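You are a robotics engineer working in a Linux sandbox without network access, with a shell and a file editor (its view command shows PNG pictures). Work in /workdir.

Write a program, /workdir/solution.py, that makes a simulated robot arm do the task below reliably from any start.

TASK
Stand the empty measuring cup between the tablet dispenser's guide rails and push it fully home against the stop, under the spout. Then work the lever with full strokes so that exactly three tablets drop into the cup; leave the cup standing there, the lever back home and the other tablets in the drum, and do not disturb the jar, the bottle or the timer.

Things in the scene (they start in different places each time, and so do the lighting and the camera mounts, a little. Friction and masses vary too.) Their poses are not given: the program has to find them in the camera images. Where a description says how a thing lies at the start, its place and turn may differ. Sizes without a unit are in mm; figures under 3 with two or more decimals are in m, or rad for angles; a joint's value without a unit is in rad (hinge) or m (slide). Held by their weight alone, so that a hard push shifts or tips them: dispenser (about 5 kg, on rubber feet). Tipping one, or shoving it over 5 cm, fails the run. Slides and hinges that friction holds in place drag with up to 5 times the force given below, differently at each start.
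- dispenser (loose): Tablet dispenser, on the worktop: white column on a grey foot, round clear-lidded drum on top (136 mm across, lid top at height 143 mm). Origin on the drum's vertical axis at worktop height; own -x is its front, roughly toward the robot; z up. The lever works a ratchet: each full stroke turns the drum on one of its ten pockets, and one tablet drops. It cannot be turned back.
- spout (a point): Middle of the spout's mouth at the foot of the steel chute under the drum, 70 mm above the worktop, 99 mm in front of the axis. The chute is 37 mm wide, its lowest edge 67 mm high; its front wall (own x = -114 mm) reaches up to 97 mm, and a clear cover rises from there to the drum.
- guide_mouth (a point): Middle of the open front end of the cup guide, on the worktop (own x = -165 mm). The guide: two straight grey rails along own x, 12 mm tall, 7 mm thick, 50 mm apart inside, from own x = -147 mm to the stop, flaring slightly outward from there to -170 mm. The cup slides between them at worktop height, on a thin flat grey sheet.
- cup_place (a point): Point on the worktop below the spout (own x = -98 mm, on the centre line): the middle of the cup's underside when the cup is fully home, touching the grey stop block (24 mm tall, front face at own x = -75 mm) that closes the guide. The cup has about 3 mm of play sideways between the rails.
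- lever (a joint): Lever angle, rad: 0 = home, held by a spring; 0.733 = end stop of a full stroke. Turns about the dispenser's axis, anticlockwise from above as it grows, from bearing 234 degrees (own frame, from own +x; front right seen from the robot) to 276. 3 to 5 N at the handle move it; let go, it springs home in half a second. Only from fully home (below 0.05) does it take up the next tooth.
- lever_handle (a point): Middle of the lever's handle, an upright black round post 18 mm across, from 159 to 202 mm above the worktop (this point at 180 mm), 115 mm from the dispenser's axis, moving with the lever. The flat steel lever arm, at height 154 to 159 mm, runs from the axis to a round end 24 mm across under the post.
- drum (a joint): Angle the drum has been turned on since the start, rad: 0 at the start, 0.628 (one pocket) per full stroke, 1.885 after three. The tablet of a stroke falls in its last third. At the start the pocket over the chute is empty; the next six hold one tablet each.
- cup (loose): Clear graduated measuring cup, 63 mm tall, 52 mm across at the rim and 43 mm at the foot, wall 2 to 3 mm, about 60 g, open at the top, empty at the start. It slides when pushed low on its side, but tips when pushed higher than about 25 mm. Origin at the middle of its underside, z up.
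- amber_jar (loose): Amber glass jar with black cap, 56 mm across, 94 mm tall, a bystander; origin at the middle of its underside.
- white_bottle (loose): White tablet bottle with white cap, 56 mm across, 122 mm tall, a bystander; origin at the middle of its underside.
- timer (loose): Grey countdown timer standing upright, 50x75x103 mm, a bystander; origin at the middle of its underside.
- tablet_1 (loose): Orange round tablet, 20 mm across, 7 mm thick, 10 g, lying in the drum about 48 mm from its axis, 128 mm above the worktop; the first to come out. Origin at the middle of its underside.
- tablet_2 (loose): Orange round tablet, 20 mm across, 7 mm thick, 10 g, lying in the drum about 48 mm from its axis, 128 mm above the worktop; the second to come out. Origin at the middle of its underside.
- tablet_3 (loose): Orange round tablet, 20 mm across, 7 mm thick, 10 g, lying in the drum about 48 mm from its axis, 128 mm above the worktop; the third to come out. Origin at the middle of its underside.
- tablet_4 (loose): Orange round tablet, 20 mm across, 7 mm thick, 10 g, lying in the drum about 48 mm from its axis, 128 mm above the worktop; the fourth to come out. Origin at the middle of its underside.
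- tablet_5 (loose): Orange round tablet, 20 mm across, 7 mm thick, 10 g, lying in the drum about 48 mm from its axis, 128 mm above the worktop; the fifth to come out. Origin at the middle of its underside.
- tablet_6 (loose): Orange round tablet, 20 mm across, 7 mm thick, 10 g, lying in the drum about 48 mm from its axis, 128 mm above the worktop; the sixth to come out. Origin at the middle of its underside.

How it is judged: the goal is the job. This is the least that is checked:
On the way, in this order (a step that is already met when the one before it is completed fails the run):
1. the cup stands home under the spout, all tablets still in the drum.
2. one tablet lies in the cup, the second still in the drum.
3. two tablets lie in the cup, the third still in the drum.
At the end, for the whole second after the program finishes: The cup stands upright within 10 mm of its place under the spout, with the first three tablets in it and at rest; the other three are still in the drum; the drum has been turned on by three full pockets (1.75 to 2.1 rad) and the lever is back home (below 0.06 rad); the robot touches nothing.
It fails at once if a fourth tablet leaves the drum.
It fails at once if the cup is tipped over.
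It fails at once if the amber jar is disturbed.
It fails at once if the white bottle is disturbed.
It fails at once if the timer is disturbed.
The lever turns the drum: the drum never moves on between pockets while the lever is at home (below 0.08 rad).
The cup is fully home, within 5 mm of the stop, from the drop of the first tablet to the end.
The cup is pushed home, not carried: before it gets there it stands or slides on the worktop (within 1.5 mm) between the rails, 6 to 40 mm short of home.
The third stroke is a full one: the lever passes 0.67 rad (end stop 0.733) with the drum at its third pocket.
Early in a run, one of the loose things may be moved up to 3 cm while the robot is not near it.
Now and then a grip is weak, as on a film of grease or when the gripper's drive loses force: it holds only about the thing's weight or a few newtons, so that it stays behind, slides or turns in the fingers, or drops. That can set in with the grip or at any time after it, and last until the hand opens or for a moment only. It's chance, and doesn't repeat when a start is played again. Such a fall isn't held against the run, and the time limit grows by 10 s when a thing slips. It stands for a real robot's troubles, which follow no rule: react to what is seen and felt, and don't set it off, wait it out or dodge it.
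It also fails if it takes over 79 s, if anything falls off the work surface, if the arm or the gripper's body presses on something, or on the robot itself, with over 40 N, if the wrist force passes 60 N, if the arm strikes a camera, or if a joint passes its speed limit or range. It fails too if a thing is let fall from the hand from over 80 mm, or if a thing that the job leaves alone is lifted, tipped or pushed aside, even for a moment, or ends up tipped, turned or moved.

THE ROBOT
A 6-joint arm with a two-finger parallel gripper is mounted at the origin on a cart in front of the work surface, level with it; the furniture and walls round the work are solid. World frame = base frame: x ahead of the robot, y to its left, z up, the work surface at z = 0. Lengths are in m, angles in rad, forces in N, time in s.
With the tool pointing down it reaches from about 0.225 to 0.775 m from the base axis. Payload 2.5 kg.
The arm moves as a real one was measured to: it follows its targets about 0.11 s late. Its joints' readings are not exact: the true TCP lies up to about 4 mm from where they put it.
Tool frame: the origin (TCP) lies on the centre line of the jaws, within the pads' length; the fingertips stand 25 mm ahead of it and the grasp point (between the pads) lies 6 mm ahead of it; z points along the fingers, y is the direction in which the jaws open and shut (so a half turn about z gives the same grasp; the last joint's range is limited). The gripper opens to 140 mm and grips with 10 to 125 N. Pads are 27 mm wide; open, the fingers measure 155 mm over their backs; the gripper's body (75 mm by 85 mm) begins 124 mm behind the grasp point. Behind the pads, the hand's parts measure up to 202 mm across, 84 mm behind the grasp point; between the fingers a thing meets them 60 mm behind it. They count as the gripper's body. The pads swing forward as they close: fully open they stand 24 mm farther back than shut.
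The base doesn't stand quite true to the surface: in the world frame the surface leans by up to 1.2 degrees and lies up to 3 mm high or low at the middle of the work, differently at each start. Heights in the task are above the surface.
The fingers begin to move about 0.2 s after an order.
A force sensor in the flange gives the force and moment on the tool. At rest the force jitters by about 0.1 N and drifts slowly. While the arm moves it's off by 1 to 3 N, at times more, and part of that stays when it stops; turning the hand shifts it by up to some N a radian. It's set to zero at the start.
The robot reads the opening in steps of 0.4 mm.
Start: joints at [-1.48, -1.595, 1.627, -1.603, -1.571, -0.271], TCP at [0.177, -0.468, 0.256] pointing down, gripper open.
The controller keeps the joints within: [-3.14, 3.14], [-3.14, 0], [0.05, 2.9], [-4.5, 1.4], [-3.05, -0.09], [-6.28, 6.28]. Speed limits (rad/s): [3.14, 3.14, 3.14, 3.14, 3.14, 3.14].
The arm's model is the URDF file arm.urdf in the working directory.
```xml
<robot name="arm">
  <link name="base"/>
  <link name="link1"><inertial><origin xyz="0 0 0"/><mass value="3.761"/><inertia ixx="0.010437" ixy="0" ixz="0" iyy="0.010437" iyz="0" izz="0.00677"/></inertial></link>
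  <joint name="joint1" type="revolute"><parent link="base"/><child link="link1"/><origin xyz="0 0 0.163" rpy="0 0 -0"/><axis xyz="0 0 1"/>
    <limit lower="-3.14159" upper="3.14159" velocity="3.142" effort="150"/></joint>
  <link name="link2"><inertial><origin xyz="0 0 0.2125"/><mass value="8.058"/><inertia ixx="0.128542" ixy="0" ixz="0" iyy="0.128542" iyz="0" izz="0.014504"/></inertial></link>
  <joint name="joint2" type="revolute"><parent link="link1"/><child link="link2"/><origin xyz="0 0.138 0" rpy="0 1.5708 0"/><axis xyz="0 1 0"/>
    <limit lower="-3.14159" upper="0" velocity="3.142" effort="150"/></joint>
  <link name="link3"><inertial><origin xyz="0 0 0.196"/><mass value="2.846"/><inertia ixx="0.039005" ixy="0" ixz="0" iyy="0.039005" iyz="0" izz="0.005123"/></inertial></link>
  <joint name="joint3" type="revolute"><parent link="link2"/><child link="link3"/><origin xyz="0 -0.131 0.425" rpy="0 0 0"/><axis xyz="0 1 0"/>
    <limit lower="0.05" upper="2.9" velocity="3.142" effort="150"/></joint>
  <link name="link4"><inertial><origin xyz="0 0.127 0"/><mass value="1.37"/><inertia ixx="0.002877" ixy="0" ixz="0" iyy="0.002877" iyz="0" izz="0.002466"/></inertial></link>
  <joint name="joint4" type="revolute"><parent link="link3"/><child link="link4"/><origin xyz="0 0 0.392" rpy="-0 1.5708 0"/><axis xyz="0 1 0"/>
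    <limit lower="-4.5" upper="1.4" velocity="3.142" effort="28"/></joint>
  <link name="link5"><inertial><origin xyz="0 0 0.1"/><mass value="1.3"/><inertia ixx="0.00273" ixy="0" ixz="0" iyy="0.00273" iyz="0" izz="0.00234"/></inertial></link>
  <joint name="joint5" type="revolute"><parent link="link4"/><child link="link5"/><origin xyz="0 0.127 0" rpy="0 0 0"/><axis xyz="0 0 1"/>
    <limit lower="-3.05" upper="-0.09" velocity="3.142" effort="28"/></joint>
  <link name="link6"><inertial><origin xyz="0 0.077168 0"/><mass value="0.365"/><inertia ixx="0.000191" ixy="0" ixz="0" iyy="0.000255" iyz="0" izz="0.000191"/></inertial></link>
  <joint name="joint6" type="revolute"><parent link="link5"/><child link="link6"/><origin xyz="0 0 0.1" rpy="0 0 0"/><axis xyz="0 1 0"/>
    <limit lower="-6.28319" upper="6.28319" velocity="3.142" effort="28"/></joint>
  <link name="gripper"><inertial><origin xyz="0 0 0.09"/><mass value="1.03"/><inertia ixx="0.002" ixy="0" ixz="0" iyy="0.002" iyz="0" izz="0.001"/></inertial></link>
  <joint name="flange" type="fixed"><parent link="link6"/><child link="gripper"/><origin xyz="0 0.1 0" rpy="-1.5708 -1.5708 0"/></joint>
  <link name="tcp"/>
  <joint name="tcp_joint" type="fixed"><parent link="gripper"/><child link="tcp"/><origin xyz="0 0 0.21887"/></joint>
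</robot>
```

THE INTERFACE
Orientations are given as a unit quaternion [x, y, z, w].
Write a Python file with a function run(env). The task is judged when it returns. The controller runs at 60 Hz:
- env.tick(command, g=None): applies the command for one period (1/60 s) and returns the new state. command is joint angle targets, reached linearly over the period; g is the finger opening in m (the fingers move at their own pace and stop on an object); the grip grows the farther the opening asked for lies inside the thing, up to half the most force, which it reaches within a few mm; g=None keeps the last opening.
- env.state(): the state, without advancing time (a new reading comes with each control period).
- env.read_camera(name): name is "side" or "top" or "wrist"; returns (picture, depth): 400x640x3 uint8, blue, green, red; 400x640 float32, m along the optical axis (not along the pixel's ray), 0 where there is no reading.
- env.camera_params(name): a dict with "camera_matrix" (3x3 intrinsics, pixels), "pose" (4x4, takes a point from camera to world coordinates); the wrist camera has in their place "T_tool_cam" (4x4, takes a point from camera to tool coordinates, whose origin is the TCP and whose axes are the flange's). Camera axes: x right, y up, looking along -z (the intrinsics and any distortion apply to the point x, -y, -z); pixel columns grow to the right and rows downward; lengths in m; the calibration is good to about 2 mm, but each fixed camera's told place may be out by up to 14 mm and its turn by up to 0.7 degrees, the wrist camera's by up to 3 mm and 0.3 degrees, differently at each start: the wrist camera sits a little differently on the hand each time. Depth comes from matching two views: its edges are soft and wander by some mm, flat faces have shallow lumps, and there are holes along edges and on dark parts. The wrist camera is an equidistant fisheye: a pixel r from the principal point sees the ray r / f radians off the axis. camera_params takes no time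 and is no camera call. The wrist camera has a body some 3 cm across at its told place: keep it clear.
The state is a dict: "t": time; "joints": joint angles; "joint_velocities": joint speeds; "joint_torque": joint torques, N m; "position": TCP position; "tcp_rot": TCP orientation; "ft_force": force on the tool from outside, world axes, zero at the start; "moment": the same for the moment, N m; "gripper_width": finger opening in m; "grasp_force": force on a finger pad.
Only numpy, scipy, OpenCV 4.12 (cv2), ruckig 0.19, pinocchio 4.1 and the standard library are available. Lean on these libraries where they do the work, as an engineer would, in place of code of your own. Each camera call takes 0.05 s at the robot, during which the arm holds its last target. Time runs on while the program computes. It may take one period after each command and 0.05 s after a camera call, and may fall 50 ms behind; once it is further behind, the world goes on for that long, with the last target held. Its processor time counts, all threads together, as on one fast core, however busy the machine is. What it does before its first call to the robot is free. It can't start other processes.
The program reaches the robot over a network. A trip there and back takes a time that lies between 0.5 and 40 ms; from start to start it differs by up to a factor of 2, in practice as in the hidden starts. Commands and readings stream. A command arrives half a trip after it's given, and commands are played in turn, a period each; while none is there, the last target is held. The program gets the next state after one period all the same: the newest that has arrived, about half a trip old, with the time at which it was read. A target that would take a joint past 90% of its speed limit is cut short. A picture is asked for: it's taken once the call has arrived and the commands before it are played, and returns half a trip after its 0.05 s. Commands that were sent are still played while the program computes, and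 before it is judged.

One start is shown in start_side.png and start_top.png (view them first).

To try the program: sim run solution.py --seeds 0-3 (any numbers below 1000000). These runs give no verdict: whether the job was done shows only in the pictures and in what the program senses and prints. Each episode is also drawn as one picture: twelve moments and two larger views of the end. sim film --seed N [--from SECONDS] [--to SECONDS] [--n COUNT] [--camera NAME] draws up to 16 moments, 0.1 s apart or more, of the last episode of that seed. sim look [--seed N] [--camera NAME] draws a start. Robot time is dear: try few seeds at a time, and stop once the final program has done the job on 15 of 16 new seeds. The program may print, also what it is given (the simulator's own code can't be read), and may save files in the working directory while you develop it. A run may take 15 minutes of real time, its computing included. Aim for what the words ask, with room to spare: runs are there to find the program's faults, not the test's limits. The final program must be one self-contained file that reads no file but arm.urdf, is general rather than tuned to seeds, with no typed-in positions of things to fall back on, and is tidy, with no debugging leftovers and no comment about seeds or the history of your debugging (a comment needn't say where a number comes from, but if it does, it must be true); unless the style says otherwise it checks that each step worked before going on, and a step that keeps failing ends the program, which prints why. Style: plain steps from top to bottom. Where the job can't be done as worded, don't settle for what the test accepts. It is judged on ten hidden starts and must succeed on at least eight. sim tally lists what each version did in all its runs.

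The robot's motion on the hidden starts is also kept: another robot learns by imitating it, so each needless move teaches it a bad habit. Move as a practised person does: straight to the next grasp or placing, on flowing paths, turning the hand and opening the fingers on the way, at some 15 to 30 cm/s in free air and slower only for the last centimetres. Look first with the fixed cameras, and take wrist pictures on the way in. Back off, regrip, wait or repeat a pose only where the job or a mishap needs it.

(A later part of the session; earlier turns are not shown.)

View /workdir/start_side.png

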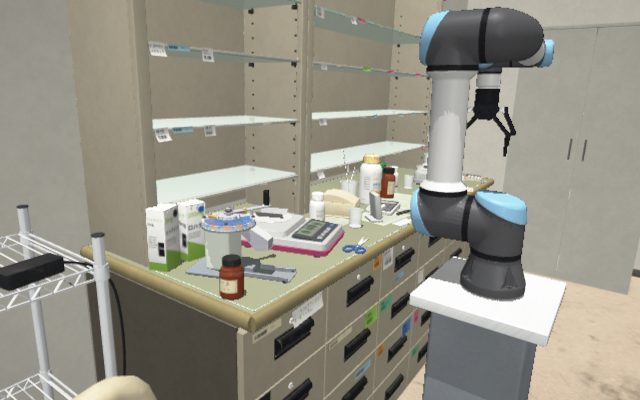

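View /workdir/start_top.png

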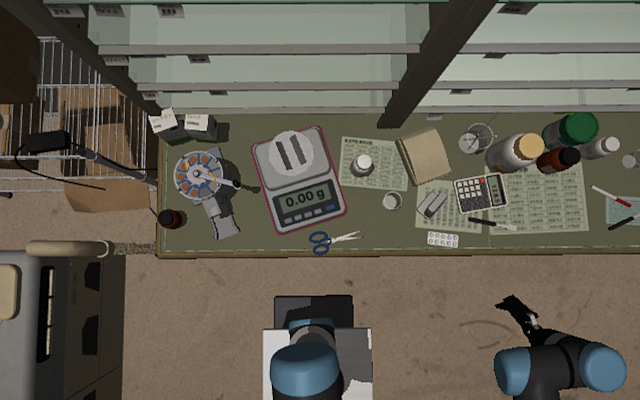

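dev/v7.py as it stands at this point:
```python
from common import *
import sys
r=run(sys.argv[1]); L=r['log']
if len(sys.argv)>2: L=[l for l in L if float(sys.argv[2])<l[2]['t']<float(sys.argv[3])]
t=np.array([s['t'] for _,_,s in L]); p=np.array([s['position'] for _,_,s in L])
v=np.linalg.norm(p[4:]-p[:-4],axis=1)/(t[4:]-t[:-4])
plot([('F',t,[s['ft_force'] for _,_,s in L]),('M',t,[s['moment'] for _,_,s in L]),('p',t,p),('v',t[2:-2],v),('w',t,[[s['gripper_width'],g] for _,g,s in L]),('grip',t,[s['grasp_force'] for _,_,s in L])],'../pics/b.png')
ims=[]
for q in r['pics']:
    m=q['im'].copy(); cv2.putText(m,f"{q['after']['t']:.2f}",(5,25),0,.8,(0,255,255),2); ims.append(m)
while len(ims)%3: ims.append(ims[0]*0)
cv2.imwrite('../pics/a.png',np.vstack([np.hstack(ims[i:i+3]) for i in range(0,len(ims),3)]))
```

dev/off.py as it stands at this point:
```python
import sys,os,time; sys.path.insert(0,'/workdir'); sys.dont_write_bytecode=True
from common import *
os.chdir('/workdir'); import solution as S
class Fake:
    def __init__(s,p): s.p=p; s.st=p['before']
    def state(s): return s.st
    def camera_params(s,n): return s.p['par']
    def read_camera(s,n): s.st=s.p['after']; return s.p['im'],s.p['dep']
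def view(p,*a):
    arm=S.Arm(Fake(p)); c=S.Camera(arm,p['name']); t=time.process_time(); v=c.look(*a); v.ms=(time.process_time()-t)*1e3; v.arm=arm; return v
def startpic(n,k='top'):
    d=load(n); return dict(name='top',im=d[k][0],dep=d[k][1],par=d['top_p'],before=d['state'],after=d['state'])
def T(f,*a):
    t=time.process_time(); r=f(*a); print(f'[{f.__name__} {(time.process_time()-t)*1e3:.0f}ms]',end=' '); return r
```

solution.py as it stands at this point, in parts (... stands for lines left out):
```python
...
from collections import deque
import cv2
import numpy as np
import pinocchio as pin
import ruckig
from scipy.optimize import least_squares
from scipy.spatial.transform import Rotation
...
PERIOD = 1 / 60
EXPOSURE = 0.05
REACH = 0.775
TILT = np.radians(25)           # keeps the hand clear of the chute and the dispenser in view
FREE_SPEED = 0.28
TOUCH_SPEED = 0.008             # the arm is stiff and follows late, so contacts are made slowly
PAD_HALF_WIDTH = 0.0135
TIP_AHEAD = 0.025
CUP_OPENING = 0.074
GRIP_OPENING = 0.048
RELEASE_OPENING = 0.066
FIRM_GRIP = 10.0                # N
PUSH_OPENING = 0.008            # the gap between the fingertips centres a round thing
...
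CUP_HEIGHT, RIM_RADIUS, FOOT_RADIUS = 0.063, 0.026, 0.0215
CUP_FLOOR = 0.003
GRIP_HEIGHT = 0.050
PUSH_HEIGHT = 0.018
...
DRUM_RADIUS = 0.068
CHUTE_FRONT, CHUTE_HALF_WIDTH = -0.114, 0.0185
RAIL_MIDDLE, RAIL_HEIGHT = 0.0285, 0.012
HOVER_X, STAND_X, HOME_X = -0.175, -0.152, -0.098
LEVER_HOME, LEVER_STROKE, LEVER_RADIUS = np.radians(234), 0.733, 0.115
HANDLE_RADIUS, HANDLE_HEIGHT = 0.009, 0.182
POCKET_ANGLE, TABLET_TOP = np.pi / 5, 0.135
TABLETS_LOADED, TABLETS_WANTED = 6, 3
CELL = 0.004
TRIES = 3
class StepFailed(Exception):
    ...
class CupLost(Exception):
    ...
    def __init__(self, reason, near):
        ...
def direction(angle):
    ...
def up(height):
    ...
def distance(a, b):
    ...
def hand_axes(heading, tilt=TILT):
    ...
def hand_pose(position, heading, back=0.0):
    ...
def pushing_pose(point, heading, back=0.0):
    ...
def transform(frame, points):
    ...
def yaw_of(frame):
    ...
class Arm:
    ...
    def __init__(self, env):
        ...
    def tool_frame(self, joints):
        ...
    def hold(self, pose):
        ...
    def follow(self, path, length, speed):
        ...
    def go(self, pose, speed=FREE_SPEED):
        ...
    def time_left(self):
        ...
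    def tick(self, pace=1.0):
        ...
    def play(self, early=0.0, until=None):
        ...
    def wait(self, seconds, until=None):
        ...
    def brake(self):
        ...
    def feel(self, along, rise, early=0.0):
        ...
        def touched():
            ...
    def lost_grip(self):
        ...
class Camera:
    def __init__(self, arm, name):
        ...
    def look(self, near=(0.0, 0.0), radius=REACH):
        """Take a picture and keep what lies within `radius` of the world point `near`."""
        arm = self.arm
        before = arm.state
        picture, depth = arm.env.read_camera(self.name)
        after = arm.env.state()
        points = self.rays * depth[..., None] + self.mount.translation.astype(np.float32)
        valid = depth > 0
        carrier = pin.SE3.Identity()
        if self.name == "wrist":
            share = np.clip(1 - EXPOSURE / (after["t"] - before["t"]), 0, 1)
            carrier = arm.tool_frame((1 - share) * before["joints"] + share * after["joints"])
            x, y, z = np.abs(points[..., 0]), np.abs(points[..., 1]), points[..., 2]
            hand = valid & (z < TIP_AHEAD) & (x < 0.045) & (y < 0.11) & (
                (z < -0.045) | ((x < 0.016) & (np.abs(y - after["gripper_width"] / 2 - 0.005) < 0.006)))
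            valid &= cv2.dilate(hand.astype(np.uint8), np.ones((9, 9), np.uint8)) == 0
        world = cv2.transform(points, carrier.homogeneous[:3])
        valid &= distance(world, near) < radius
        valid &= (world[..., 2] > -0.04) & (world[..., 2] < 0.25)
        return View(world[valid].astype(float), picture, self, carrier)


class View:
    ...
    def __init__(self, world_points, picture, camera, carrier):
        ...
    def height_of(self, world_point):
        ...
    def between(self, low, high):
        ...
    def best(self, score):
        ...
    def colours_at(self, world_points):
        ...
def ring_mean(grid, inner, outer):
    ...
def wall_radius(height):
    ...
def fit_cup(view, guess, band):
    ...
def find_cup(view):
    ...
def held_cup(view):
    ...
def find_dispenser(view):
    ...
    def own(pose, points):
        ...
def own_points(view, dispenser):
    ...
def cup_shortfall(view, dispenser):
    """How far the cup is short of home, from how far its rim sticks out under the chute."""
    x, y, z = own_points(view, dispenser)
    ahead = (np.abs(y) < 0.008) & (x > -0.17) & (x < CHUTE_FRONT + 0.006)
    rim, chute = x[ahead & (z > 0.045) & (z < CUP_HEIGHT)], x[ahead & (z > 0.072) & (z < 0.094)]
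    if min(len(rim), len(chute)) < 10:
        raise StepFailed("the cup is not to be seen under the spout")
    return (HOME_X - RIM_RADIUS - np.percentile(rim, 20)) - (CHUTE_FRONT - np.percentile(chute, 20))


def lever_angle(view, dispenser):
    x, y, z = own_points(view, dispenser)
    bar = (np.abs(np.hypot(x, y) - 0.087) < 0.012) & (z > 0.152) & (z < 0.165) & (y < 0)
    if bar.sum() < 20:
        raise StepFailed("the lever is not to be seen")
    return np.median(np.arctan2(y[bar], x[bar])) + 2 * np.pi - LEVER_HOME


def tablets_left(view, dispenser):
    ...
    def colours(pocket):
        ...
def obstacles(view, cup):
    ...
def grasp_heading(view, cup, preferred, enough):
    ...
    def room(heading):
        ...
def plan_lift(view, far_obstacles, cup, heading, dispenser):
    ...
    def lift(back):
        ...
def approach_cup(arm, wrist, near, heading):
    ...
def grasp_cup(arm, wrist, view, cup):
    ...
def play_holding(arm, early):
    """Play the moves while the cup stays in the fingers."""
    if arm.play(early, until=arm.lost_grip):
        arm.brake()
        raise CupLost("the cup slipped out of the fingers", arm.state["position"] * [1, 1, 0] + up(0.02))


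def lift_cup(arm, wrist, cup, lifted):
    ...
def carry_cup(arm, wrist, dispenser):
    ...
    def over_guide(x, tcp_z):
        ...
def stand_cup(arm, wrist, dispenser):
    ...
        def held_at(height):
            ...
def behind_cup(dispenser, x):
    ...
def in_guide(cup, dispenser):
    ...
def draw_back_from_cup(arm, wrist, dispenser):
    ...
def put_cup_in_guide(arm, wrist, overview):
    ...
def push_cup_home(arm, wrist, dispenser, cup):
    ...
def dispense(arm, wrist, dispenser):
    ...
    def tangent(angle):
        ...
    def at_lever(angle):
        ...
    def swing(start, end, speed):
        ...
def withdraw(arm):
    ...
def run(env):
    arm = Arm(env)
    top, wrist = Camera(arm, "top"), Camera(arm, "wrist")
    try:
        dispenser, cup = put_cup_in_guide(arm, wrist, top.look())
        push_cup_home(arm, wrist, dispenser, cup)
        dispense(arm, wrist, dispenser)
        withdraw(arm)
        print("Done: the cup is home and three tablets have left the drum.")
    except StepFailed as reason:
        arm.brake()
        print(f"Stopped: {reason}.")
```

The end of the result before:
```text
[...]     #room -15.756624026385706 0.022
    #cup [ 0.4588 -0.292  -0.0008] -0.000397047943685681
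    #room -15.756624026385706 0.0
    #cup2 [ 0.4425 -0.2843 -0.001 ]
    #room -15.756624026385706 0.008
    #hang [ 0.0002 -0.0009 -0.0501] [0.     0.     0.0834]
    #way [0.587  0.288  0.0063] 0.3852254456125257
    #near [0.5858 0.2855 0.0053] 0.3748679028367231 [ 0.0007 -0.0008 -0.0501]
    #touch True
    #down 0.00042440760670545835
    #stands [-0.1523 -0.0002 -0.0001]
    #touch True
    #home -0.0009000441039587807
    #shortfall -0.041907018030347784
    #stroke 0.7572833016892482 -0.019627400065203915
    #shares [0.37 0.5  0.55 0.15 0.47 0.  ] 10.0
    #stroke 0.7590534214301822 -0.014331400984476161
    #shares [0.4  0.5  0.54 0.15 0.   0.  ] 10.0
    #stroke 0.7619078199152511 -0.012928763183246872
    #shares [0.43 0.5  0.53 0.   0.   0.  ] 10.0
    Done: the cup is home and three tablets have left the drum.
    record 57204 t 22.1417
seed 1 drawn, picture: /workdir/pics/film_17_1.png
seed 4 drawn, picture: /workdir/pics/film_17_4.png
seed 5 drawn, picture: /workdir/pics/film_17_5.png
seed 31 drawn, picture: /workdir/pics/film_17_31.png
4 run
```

```bash
cd /workdir/dev; python3 v7.py 99507 2 10; cp ../pics/b.png ../pics/c.png; python3 v7.py 57204; cat > t6.py <<'E'
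from off import *
P=run(57204)['pics']; o=[]
for i,c in((1,(.47,-.29)),(2,(.45,-.29)),(7,(.49,.25))):
    v=view(P[i],c,.18); H=v.heights[::-1,::-1]; o.append(cv2.resize(turbo(np.nan_to_num(H),-.005,.13,~np.isnan(H)),(600,600),interpolation=0))
cv2.imwrite('/workdir/pics/b.png',np.hstack(o))
d=S.find_dispenser(view(P[5],(.49,.25),.16)); x,y,z=S.own_points(view(P[7],(.49,.25),.15),d)
a=(abs(y)<.008)&(x>-.17)&(x<-.108)
for lo,hi in((.045,.063),(.072,.094)): print(np.percentile(x[a&(z>lo)&(z<hi)],[0,5,10,20,35,50,75,100]),(a&(z>lo)&(z<hi)).sum())
E
python3 t6.py
```

View /workdir/pics/a.png

View /workdir/pics/b.png

View /workdir/pics/c.png

```text
[-0.1458 -0.1256 -0.1253 -0.125  -0.1245 -0.1242 -0.1231 -0.1083] 113
[-0.1697 -0.1669 -0.1644 -0.1564 -0.1156 -0.1152 -0.1149 -0.1131] 273
```

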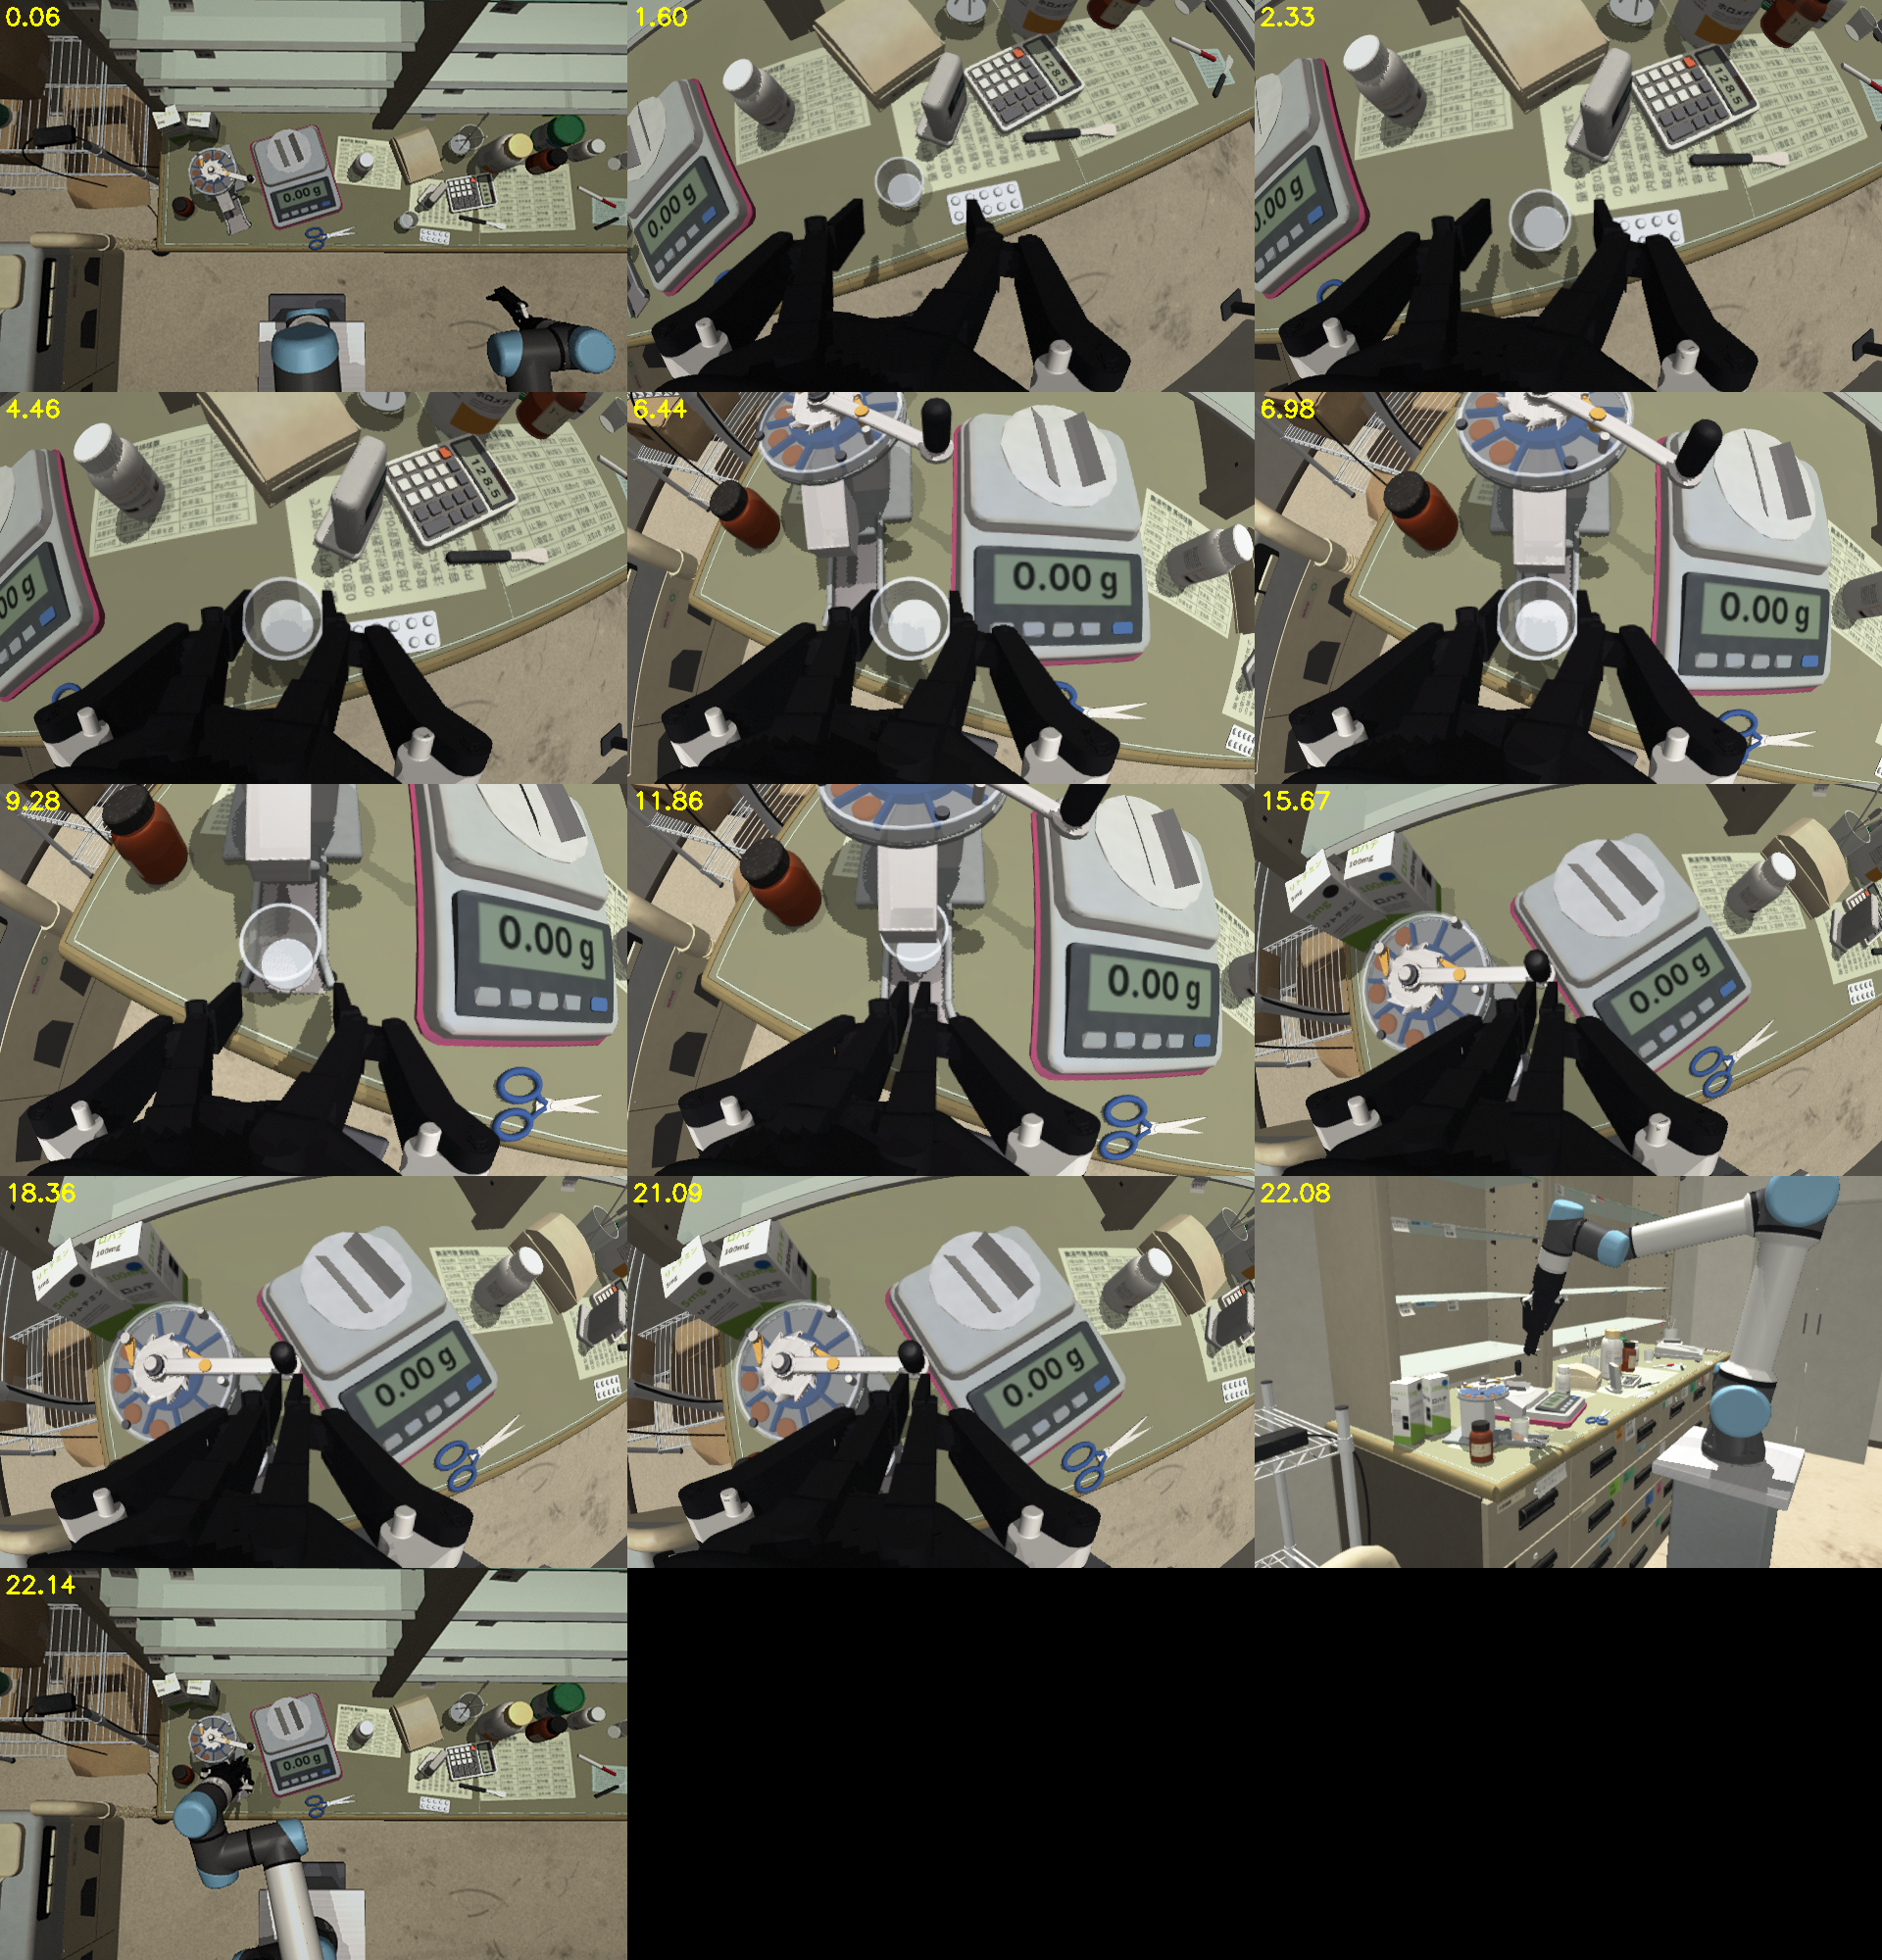

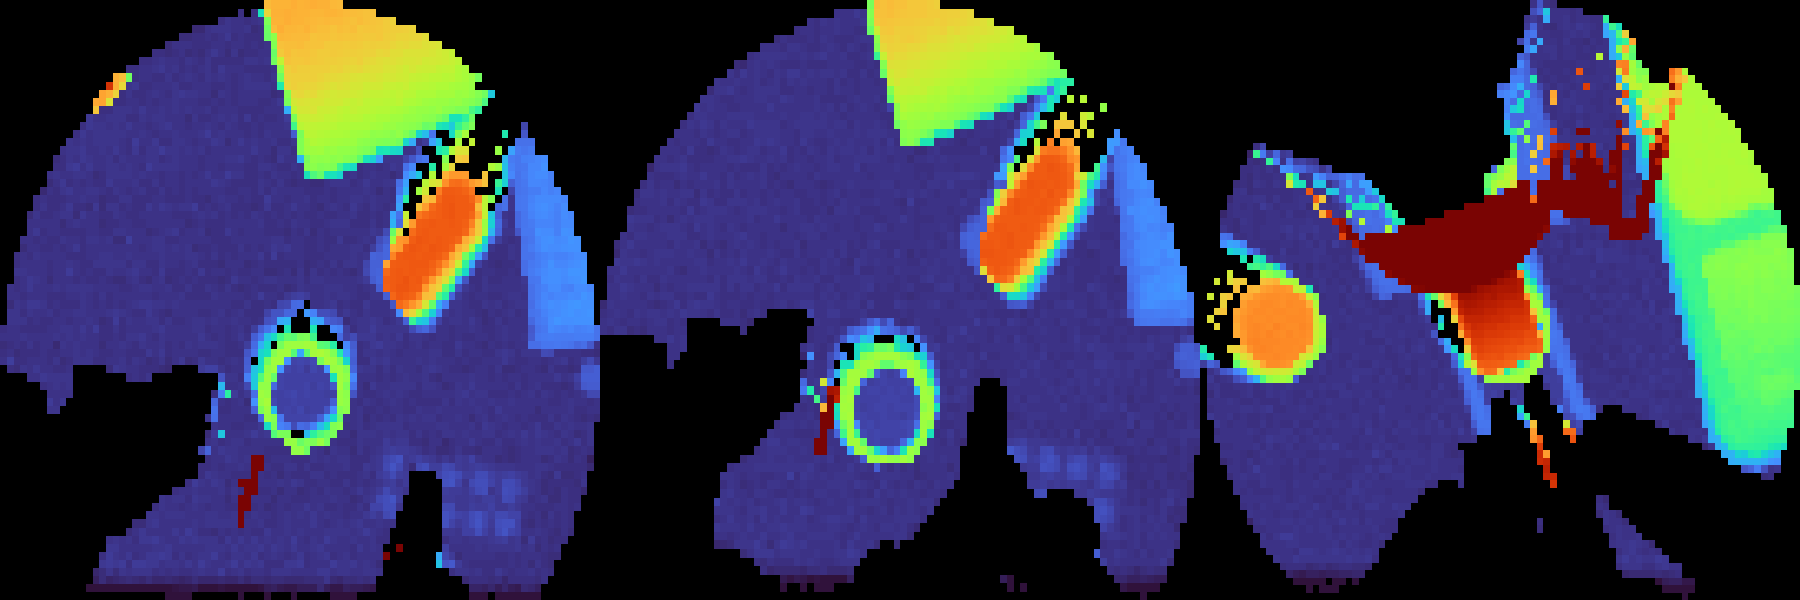

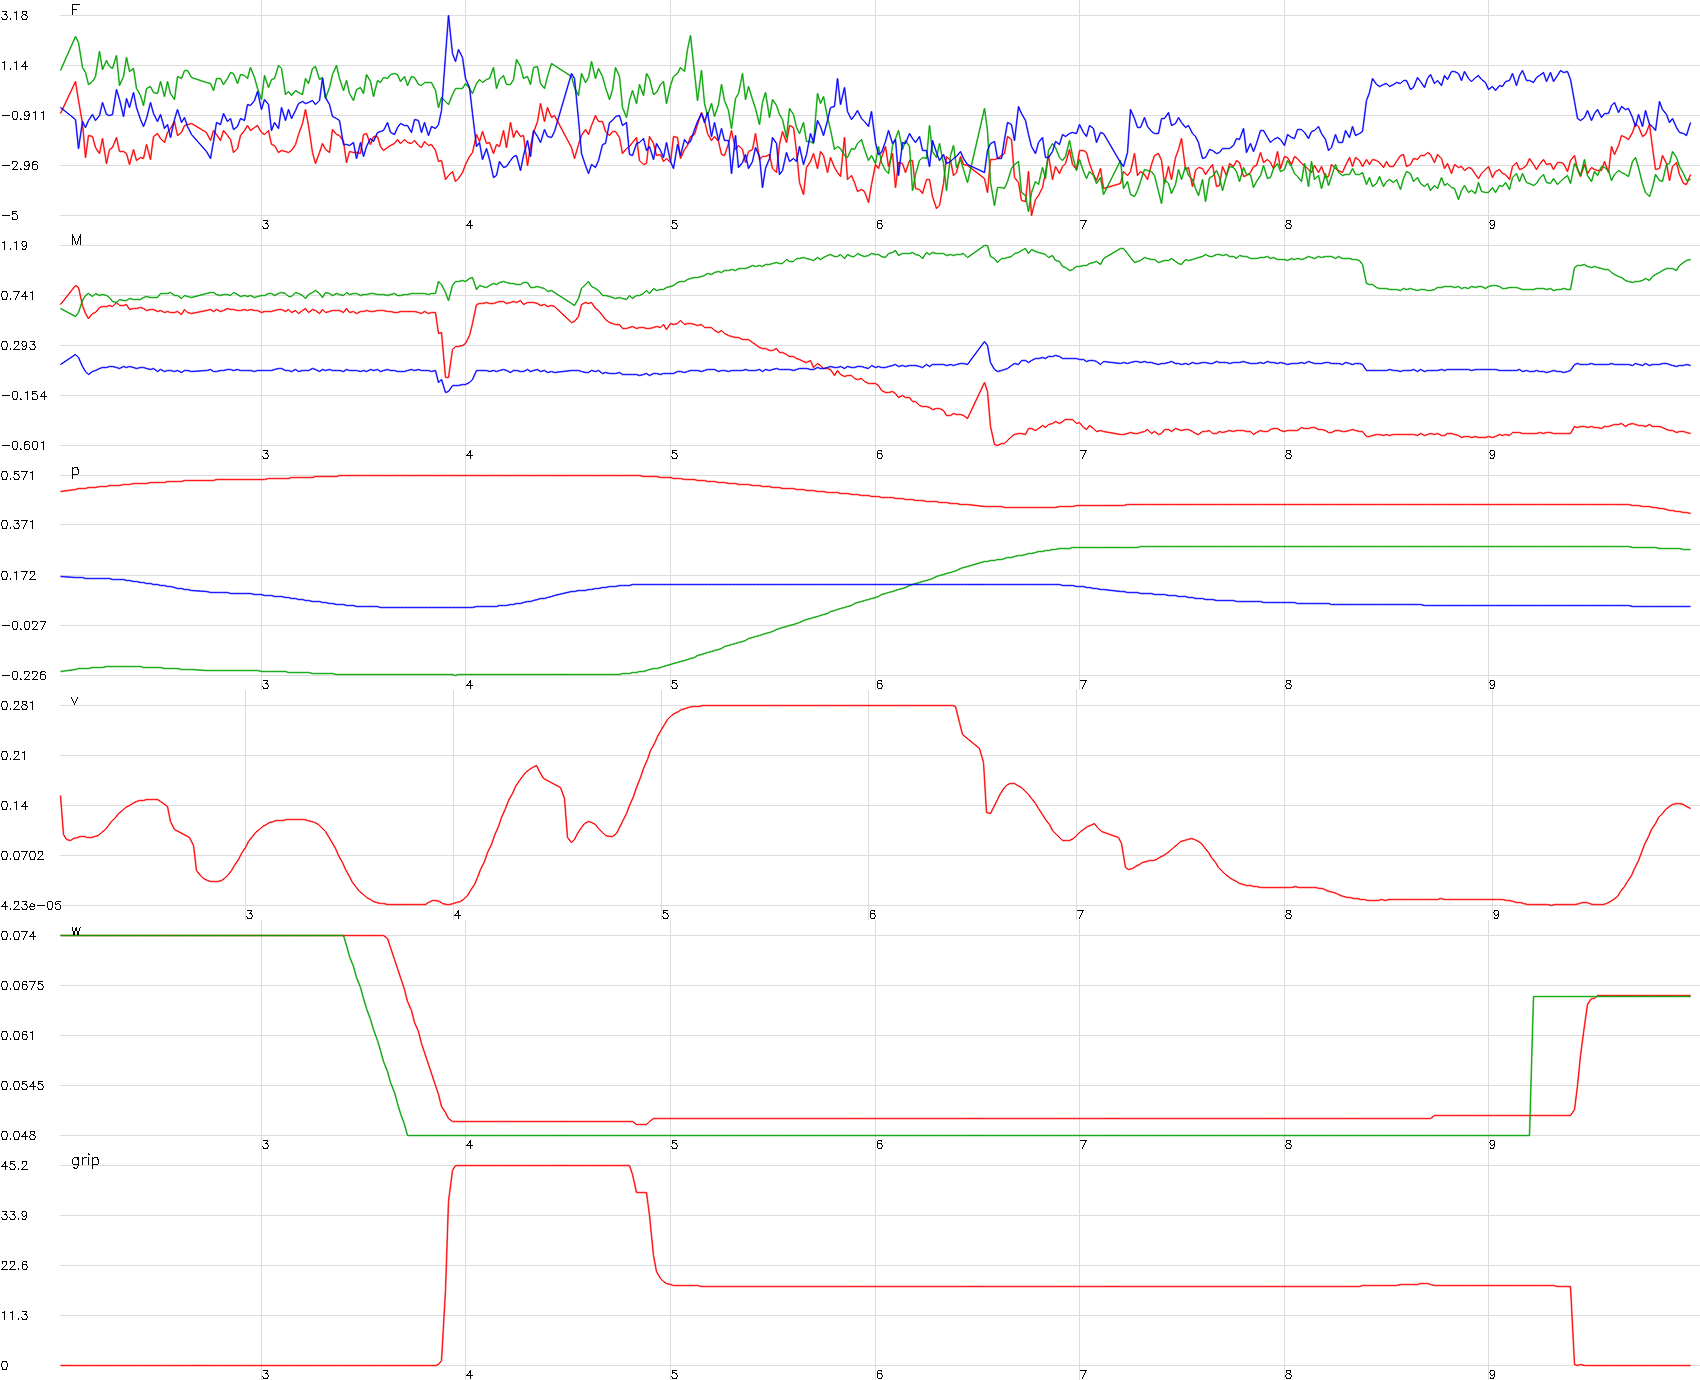

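```bash
cd /workdir; python3 - <<'E'
s=open('solution.py').read()
def rep(a,b):
    global s
    assert s.count(a)==1,(a,s.count(a)); s=s.replace(a,b)
def between(a,b,new):
    global s
    i=s.index(a); j=s.index(b,i) if b else len(s); s=s[:i]+new+s[j:]
between("            hand = valid &","            valid &= cv2.dilate",'''            dark = cv2.cvtColor(picture, cv2.COLOR_BGR2GRAY) < 40
            hand = valid & (x < 0.045) & (y < 0.11) & (z < np.where(dark, TIP_AHEAD + 0.005, -0.04))
''')
between("    ahead = (np.abs(y) < 0.008)","def lever_angle",'''    ahead = (np.abs(y) < 0.008) & (x > -0.17) & (x < CHUTE_FRONT + 0.006)
    rim = x[ahead & (z > 0.045) & (z < CUP_HEIGHT)]
    chute = x[ahead & (z > 0.072) & (z < 0.094) & (x > CHUTE_FRONT - 0.006)]
    if min(len(rim), len(chute)) < 10:
        raise StepFailed("the cup is not to be seen under the spout")
    return (HOME_X - RIM_RADIUS - np.percentile(rim, 30)) - (CHUTE_FRONT - np.median(chute))


''')
rep('''        arm.brake()
        raise CupLost("the cup slipped out of the fingers", arm.state["position"] * [1, 1, 0] + up(0.02))''','''        below = arm.state["position"] * [1, 1, 0]
        arm.brake()
        # Looking from a little higher and farther back keeps the fingers out of the way.
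        raise CupLost("the cup slipped out of the fingers", below + up(0.02) - 0.03 * direction(arm.goal[3]))''')
open('solution.py','w').write(s)
E
cd dev; cat > t7.py <<'E'
from off import *
import glob
for n in sys.argv[1:]:
    P=[p for p in run(n)['pics'] if p['name']=='wrist']; out=[]
    for p in P:
        v=view(p,p['after']['position'],.18); q=S.transform(v.carrier.inverse()*v.worktop,v.points)
        k=(q[:,2]<.02)&(abs(q[:,0])<.03)&(abs(q[:,1])<.09); out.append(int(k.sum()))
    g=cv2.cvtColor(P[0]['im'],cv2.COLOR_BGR2GRAY); T_=wcloud(P[0],P[0]['par']['T_tool_cam']); h=(P[0]['dep']>0)&(T_[...,2]<.02)&(T_[...,2]>-.04)&(abs(T_[...,0])<.02)
    print(n,out,np.percentile(g[h],[50,75,90]))
    i=[k for k,p in enumerate(P) if p['after']['gripper_width']>.06 and p['after']['position'][1]>.1][0]
    c=P[i]['after']['position']+[.05,.02,0]; v=view(P[i-1],c,.16); d=S.find_dispenser(v)
    print('   hang',[ (lambda w:w.carrier.rotation.T@(S.held_cup(w)+S.up(.05))*1e3)(view(P[j],P[j]['after']['position'],.16)) for j in(i-3,i-2,i-1)],'short',S.cup_shortfall(view(P[i+1],c,.15),d),'lever',S.lever_angle(view(P[i+2],d.translation,.17),d))
    w=view(P[i],c,.16); x,y,z=S.own_points(w,d); k=(z>.009)&(z<.015)&(x>-.125)&(x<-.095)&(abs(y)<.036)&(abs(y)>.02)
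    print('   stands',d.actInv(S.fit_cup(w,d.act(np.array([-.152,0,0])),(.012,.035)))*1e3,'rails',(np.median(y[k&(y>0)])+np.median(y[k&(y<0)]))*500)
E
python3 t7.py 2 3 96305 96206 99507 57204
```

```text
2 [0, 1991, 1955, 1982, 462, 0, 0, 0, 0] [13. 16. 22.]
   hang [array([-3.0018,  0.1374, -1.0317]), array([-3.1749, -0.3625, -1.1016]), array([-3.124 ,  0.0573, -1.1461])] short -0.0003750681930260319 lever -0.012063457583412429
   stands [-153.5715   -2.3512   -0.1396] rails -0.9354197161386586
3 [0, 2050, 2035, 2084, 470, 0, 0, 0, 0] [  9. 152. 179.]
   hang [array([-0.3755,  0.1713, -0.2023]), array([ 0.0672, -0.0951,  0.0371]), array([0.1417, 0.0593, 0.0439])] short -0.0009708631053542138 lever -0.014199502270028752
   stands [-153.739    -2.1554   -0.0367] rails -1.6778863104437298
96305 [69, 167, 2369, 2369, 2420, 822, 20, 30, 36, 28] [20. 38. 42.]
   hang [array([ 0.6249, -1.0524,  0.0464]), array([ 0.5985, -1.1486,  0.0204]), array([ 0.4916, -1.2588,  0.0309])] short -0.00014298294245281007 lever 0.0032009067097025223
   stands [-153.1029   -1.1614   -0.2498] rails -1.0198090964843864
96206 [0, 0, 1987, 2109, 1978, 536, 0, 0, 0, 0] [25. 30. 33.]
   hang [array([0.5627, 0.0969, 0.4758]), array([ 0.4413, -0.1374,  0.4534]), array([ 0.3008, -0.0978,  0.4704])] short -0.0009294031068462077 lever -0.014130506857140901
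   stands [-153.2922   -0.594     0.6553] rails -0.5438696464287636
99507 [0, 0, 2233, 1971, 1985, 508, 0, 0, 0, 0] [ 9. 13. 15.]
   hang [array([0.8608, 0.0391, 0.3161]), array([1.674 , 0.8115, 1.4171]), array([1.6164, 0.8478, 1.5014])] short -0.00020947928546569128 lever -0.012259653851602437
   stands [-152.5162   -1.2993    0.9262] rails -0.5657627278256167
57204 [0, 0, 2059, 2064, 2076, 463, 0, 0, 0, 0] [ 7. 12. 14.]
   hang [array([0.3403, 0.7427, 0.2541]), array([0.3412, 0.9198, 0.1636]), array([0.3207, 0.9505, 0.2227])] short -0.00039032004502058404 lever -0.024877609750372898
   stands [-152.1556    0.3405   -0.1155] rails -0.2741731953383123
```

```bash
cd /workdir; sed -i 's/COLOR_BGR2GRAY) < 40/COLOR_BGR2GRAY) < 52/' solution.py; cd dev; python3 t7.py 96305 99507 | grep -v stands; cat > inject.sh <<'E'
#!/bin/bash
# usage: inject.sh seed "condition on p (TCP position) and held (s since grip)"
cd /workdir; cat solution.py dev/rec.py > dev/try.py
cat >> dev/try.py <<F
_tick=_Rec.tick
def _t(s,q,g=None):
    st=s.e.state(); p=st['position']
    if st['grasp_force']>10 and not hasattr(s,'t0'): s.t0=st['t']
    if hasattr(s,'t0') and not hasattr(s,'t1'):
        held=st['t']-s.t0
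        if $2: s.t1=st['t']; print('#inject',s.t1,p)
    if hasattr(s,'t1') and st['t']<s.t1+.2: g=.054
    return _tick(s,q,g)
_Rec.tick=_t
F
sim run dev/try.py --seeds $1 | grep -v -e shares -e '#stroke' -e '#room'
E
chmod +x inject.sh; ./inject.sh 6 "held>0.1"; ./inject.sh 7 "p[1]>-0.05"; ./inject.sh 8 "p[1]>0.2 and p[2]<0.125"
```

```text
96305 [0, 0, 1983, 2010, 2068, 511, 0, 0, 0, 0] [20. 38. 42.]
   hang [array([ 0.6335, -1.0824,  0.05  ]), array([ 0.6118, -1.1714,  0.0244]), array([ 0.5057, -1.3015,  0.0371])] short -0.000313078463454769 lever 0.0005643216309403343
99507 [0, 0, 2215, 1960, 1972, 508, 0, 0, 0, 0] [ 9. 13. 15.]
   hang [array([0.8504, 0.038 , 0.3109]), array([1.668 , 0.8142, 1.4134]), array([1.6136, 0.8475, 1.5016])] short -0.00018058749659284612 lever -0.008641209208573919
seed 6: ran (28.17 s, 0.08 s of it while the program computed)
  peaks (forces smoothed over 0.04 s; joint_speed as a share of its limit): {'wrist_N': 55.79, 'joint_speed': 0.56}
  printed:
    #top [ 0.5082 -0.1926  0.0059] [0.5846 0.2943 0.0021] 0.2427704972897966
    #cup [ 0.5045 -0.1799  0.0057] -8.959697926248442e-05
    #cup2 [ 0.5039 -0.1793  0.0043]
    #inject 3.8333 [ 0.5041 -0.1794  0.0547]
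    #hang None [0.     0.     0.0881]
    Looking for the cup again: the cup slid in the fingers.
    #cup [ 0.5023 -0.179   0.0064] -0.00011024914505655854
    #cup2 [ 0.5028 -0.1793  0.0049]
    #hang [ 0.0006 -0.0001 -0.0503] [0.     0.     0.0882]
    #way [0.5823 0.303  0.006 ] 0.20899717968099382
    #near [0.5822 0.3    0.0037] 0.1944356972860265 [ 0.0007  0.0002 -0.0504]
    #touch True
    #down 0.0008806479569834491
    #stands [-0.1533 -0.0012  0.0005]
    #touch True
    #home 0.0014894910615100027
    #shortfall -0.0004740638898162036
    Done: the cup is home and three tablets have left the drum.
    record 95308 t 26.7917
seed 6 drawn, picture: /workdir/pics/film_18_6.png
1 run
seed 7: ran (8.27 s, 0.07 s of it while the program computed)
  peaks (forces smoothed over 0.04 s; joint_speed as a share of its limit): {'wrist_N': 3.02, 'joint_speed': 0.3}
  printed:
    #top [ 0.5077 -0.1979 -0.0029] [0.5721 0.2988 0.0048] 0.16965371638885754
    #cup [ 0.4998 -0.1944 -0.001 ] -7.582528325135777e-05
    #cup2 [ 0.4995 -0.1942 -0.0013]
    #hang [ 0.0007  0.0008 -0.0498] [0.     0.     0.0836]
    #inject 5.175 [ 0.4685 -0.049   0.1323]
    Looking for the cup again: the cup slipped out of the fingers.
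    Stopped: the cup is not to be seen standing.
    record 71309 t 6.9667
seed 7 drawn, picture: /workdir/pics/film_19_7.png
1 run
seed 8: ran (14.54 s, 0.12 s of it while the program computed)
  peaks (forces smoothed over 0.04 s; joint_speed as a share of its limit): {'wrist_N': 17.68, 'joint_speed': 0.62}
  printed:
    #top [ 0.444  -0.272   0.0044] [0.5609 0.3182 0.0016] 0.3060987829353978
    #cup [ 0.4599 -0.2576  0.0019] 0.00028667882485585686
    #cup2 [ 0.4593 -0.2566  0.0003]
    #hang [ 0.0002  0.0004 -0.0492] [0.     0.     0.0816]
    #way [ 0.5564  0.3263 -0.0004] 0.2895249721002893
    #inject 6.625 [0.4013 0.278  0.1247]
    #near [ 0.5545  0.3266 -0.0016] 0.28304004326778387 [-0.0001  0.0004 -0.0493]
    Looking for the cup again: the cup slipped out of the fingers.
    #cup [0.4181 0.2547 0.0231] 0.02246162442199207
    #cup2 [0.4216 0.2568 0.0174]
    #hang [ 0.0004  0.0059 -0.0494] [0.     0.     0.0472]
    #way [ 0.5547  0.3259 -0.0013] 0.2869569307131873
    #near [ 0.5546  0.3263 -0.0015] 0.2825904611544449 [ 0.0031  0.0049 -0.0491]
    #down 0.026041739237902692
    The cup came down on a rail: lifting it to look again.
    Stopped: the dispenser is not to be seen.
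    record 46710 t 13.2417
seed 8 drawn, picture: /workdir/pics/film_20_8.png
1 run
```

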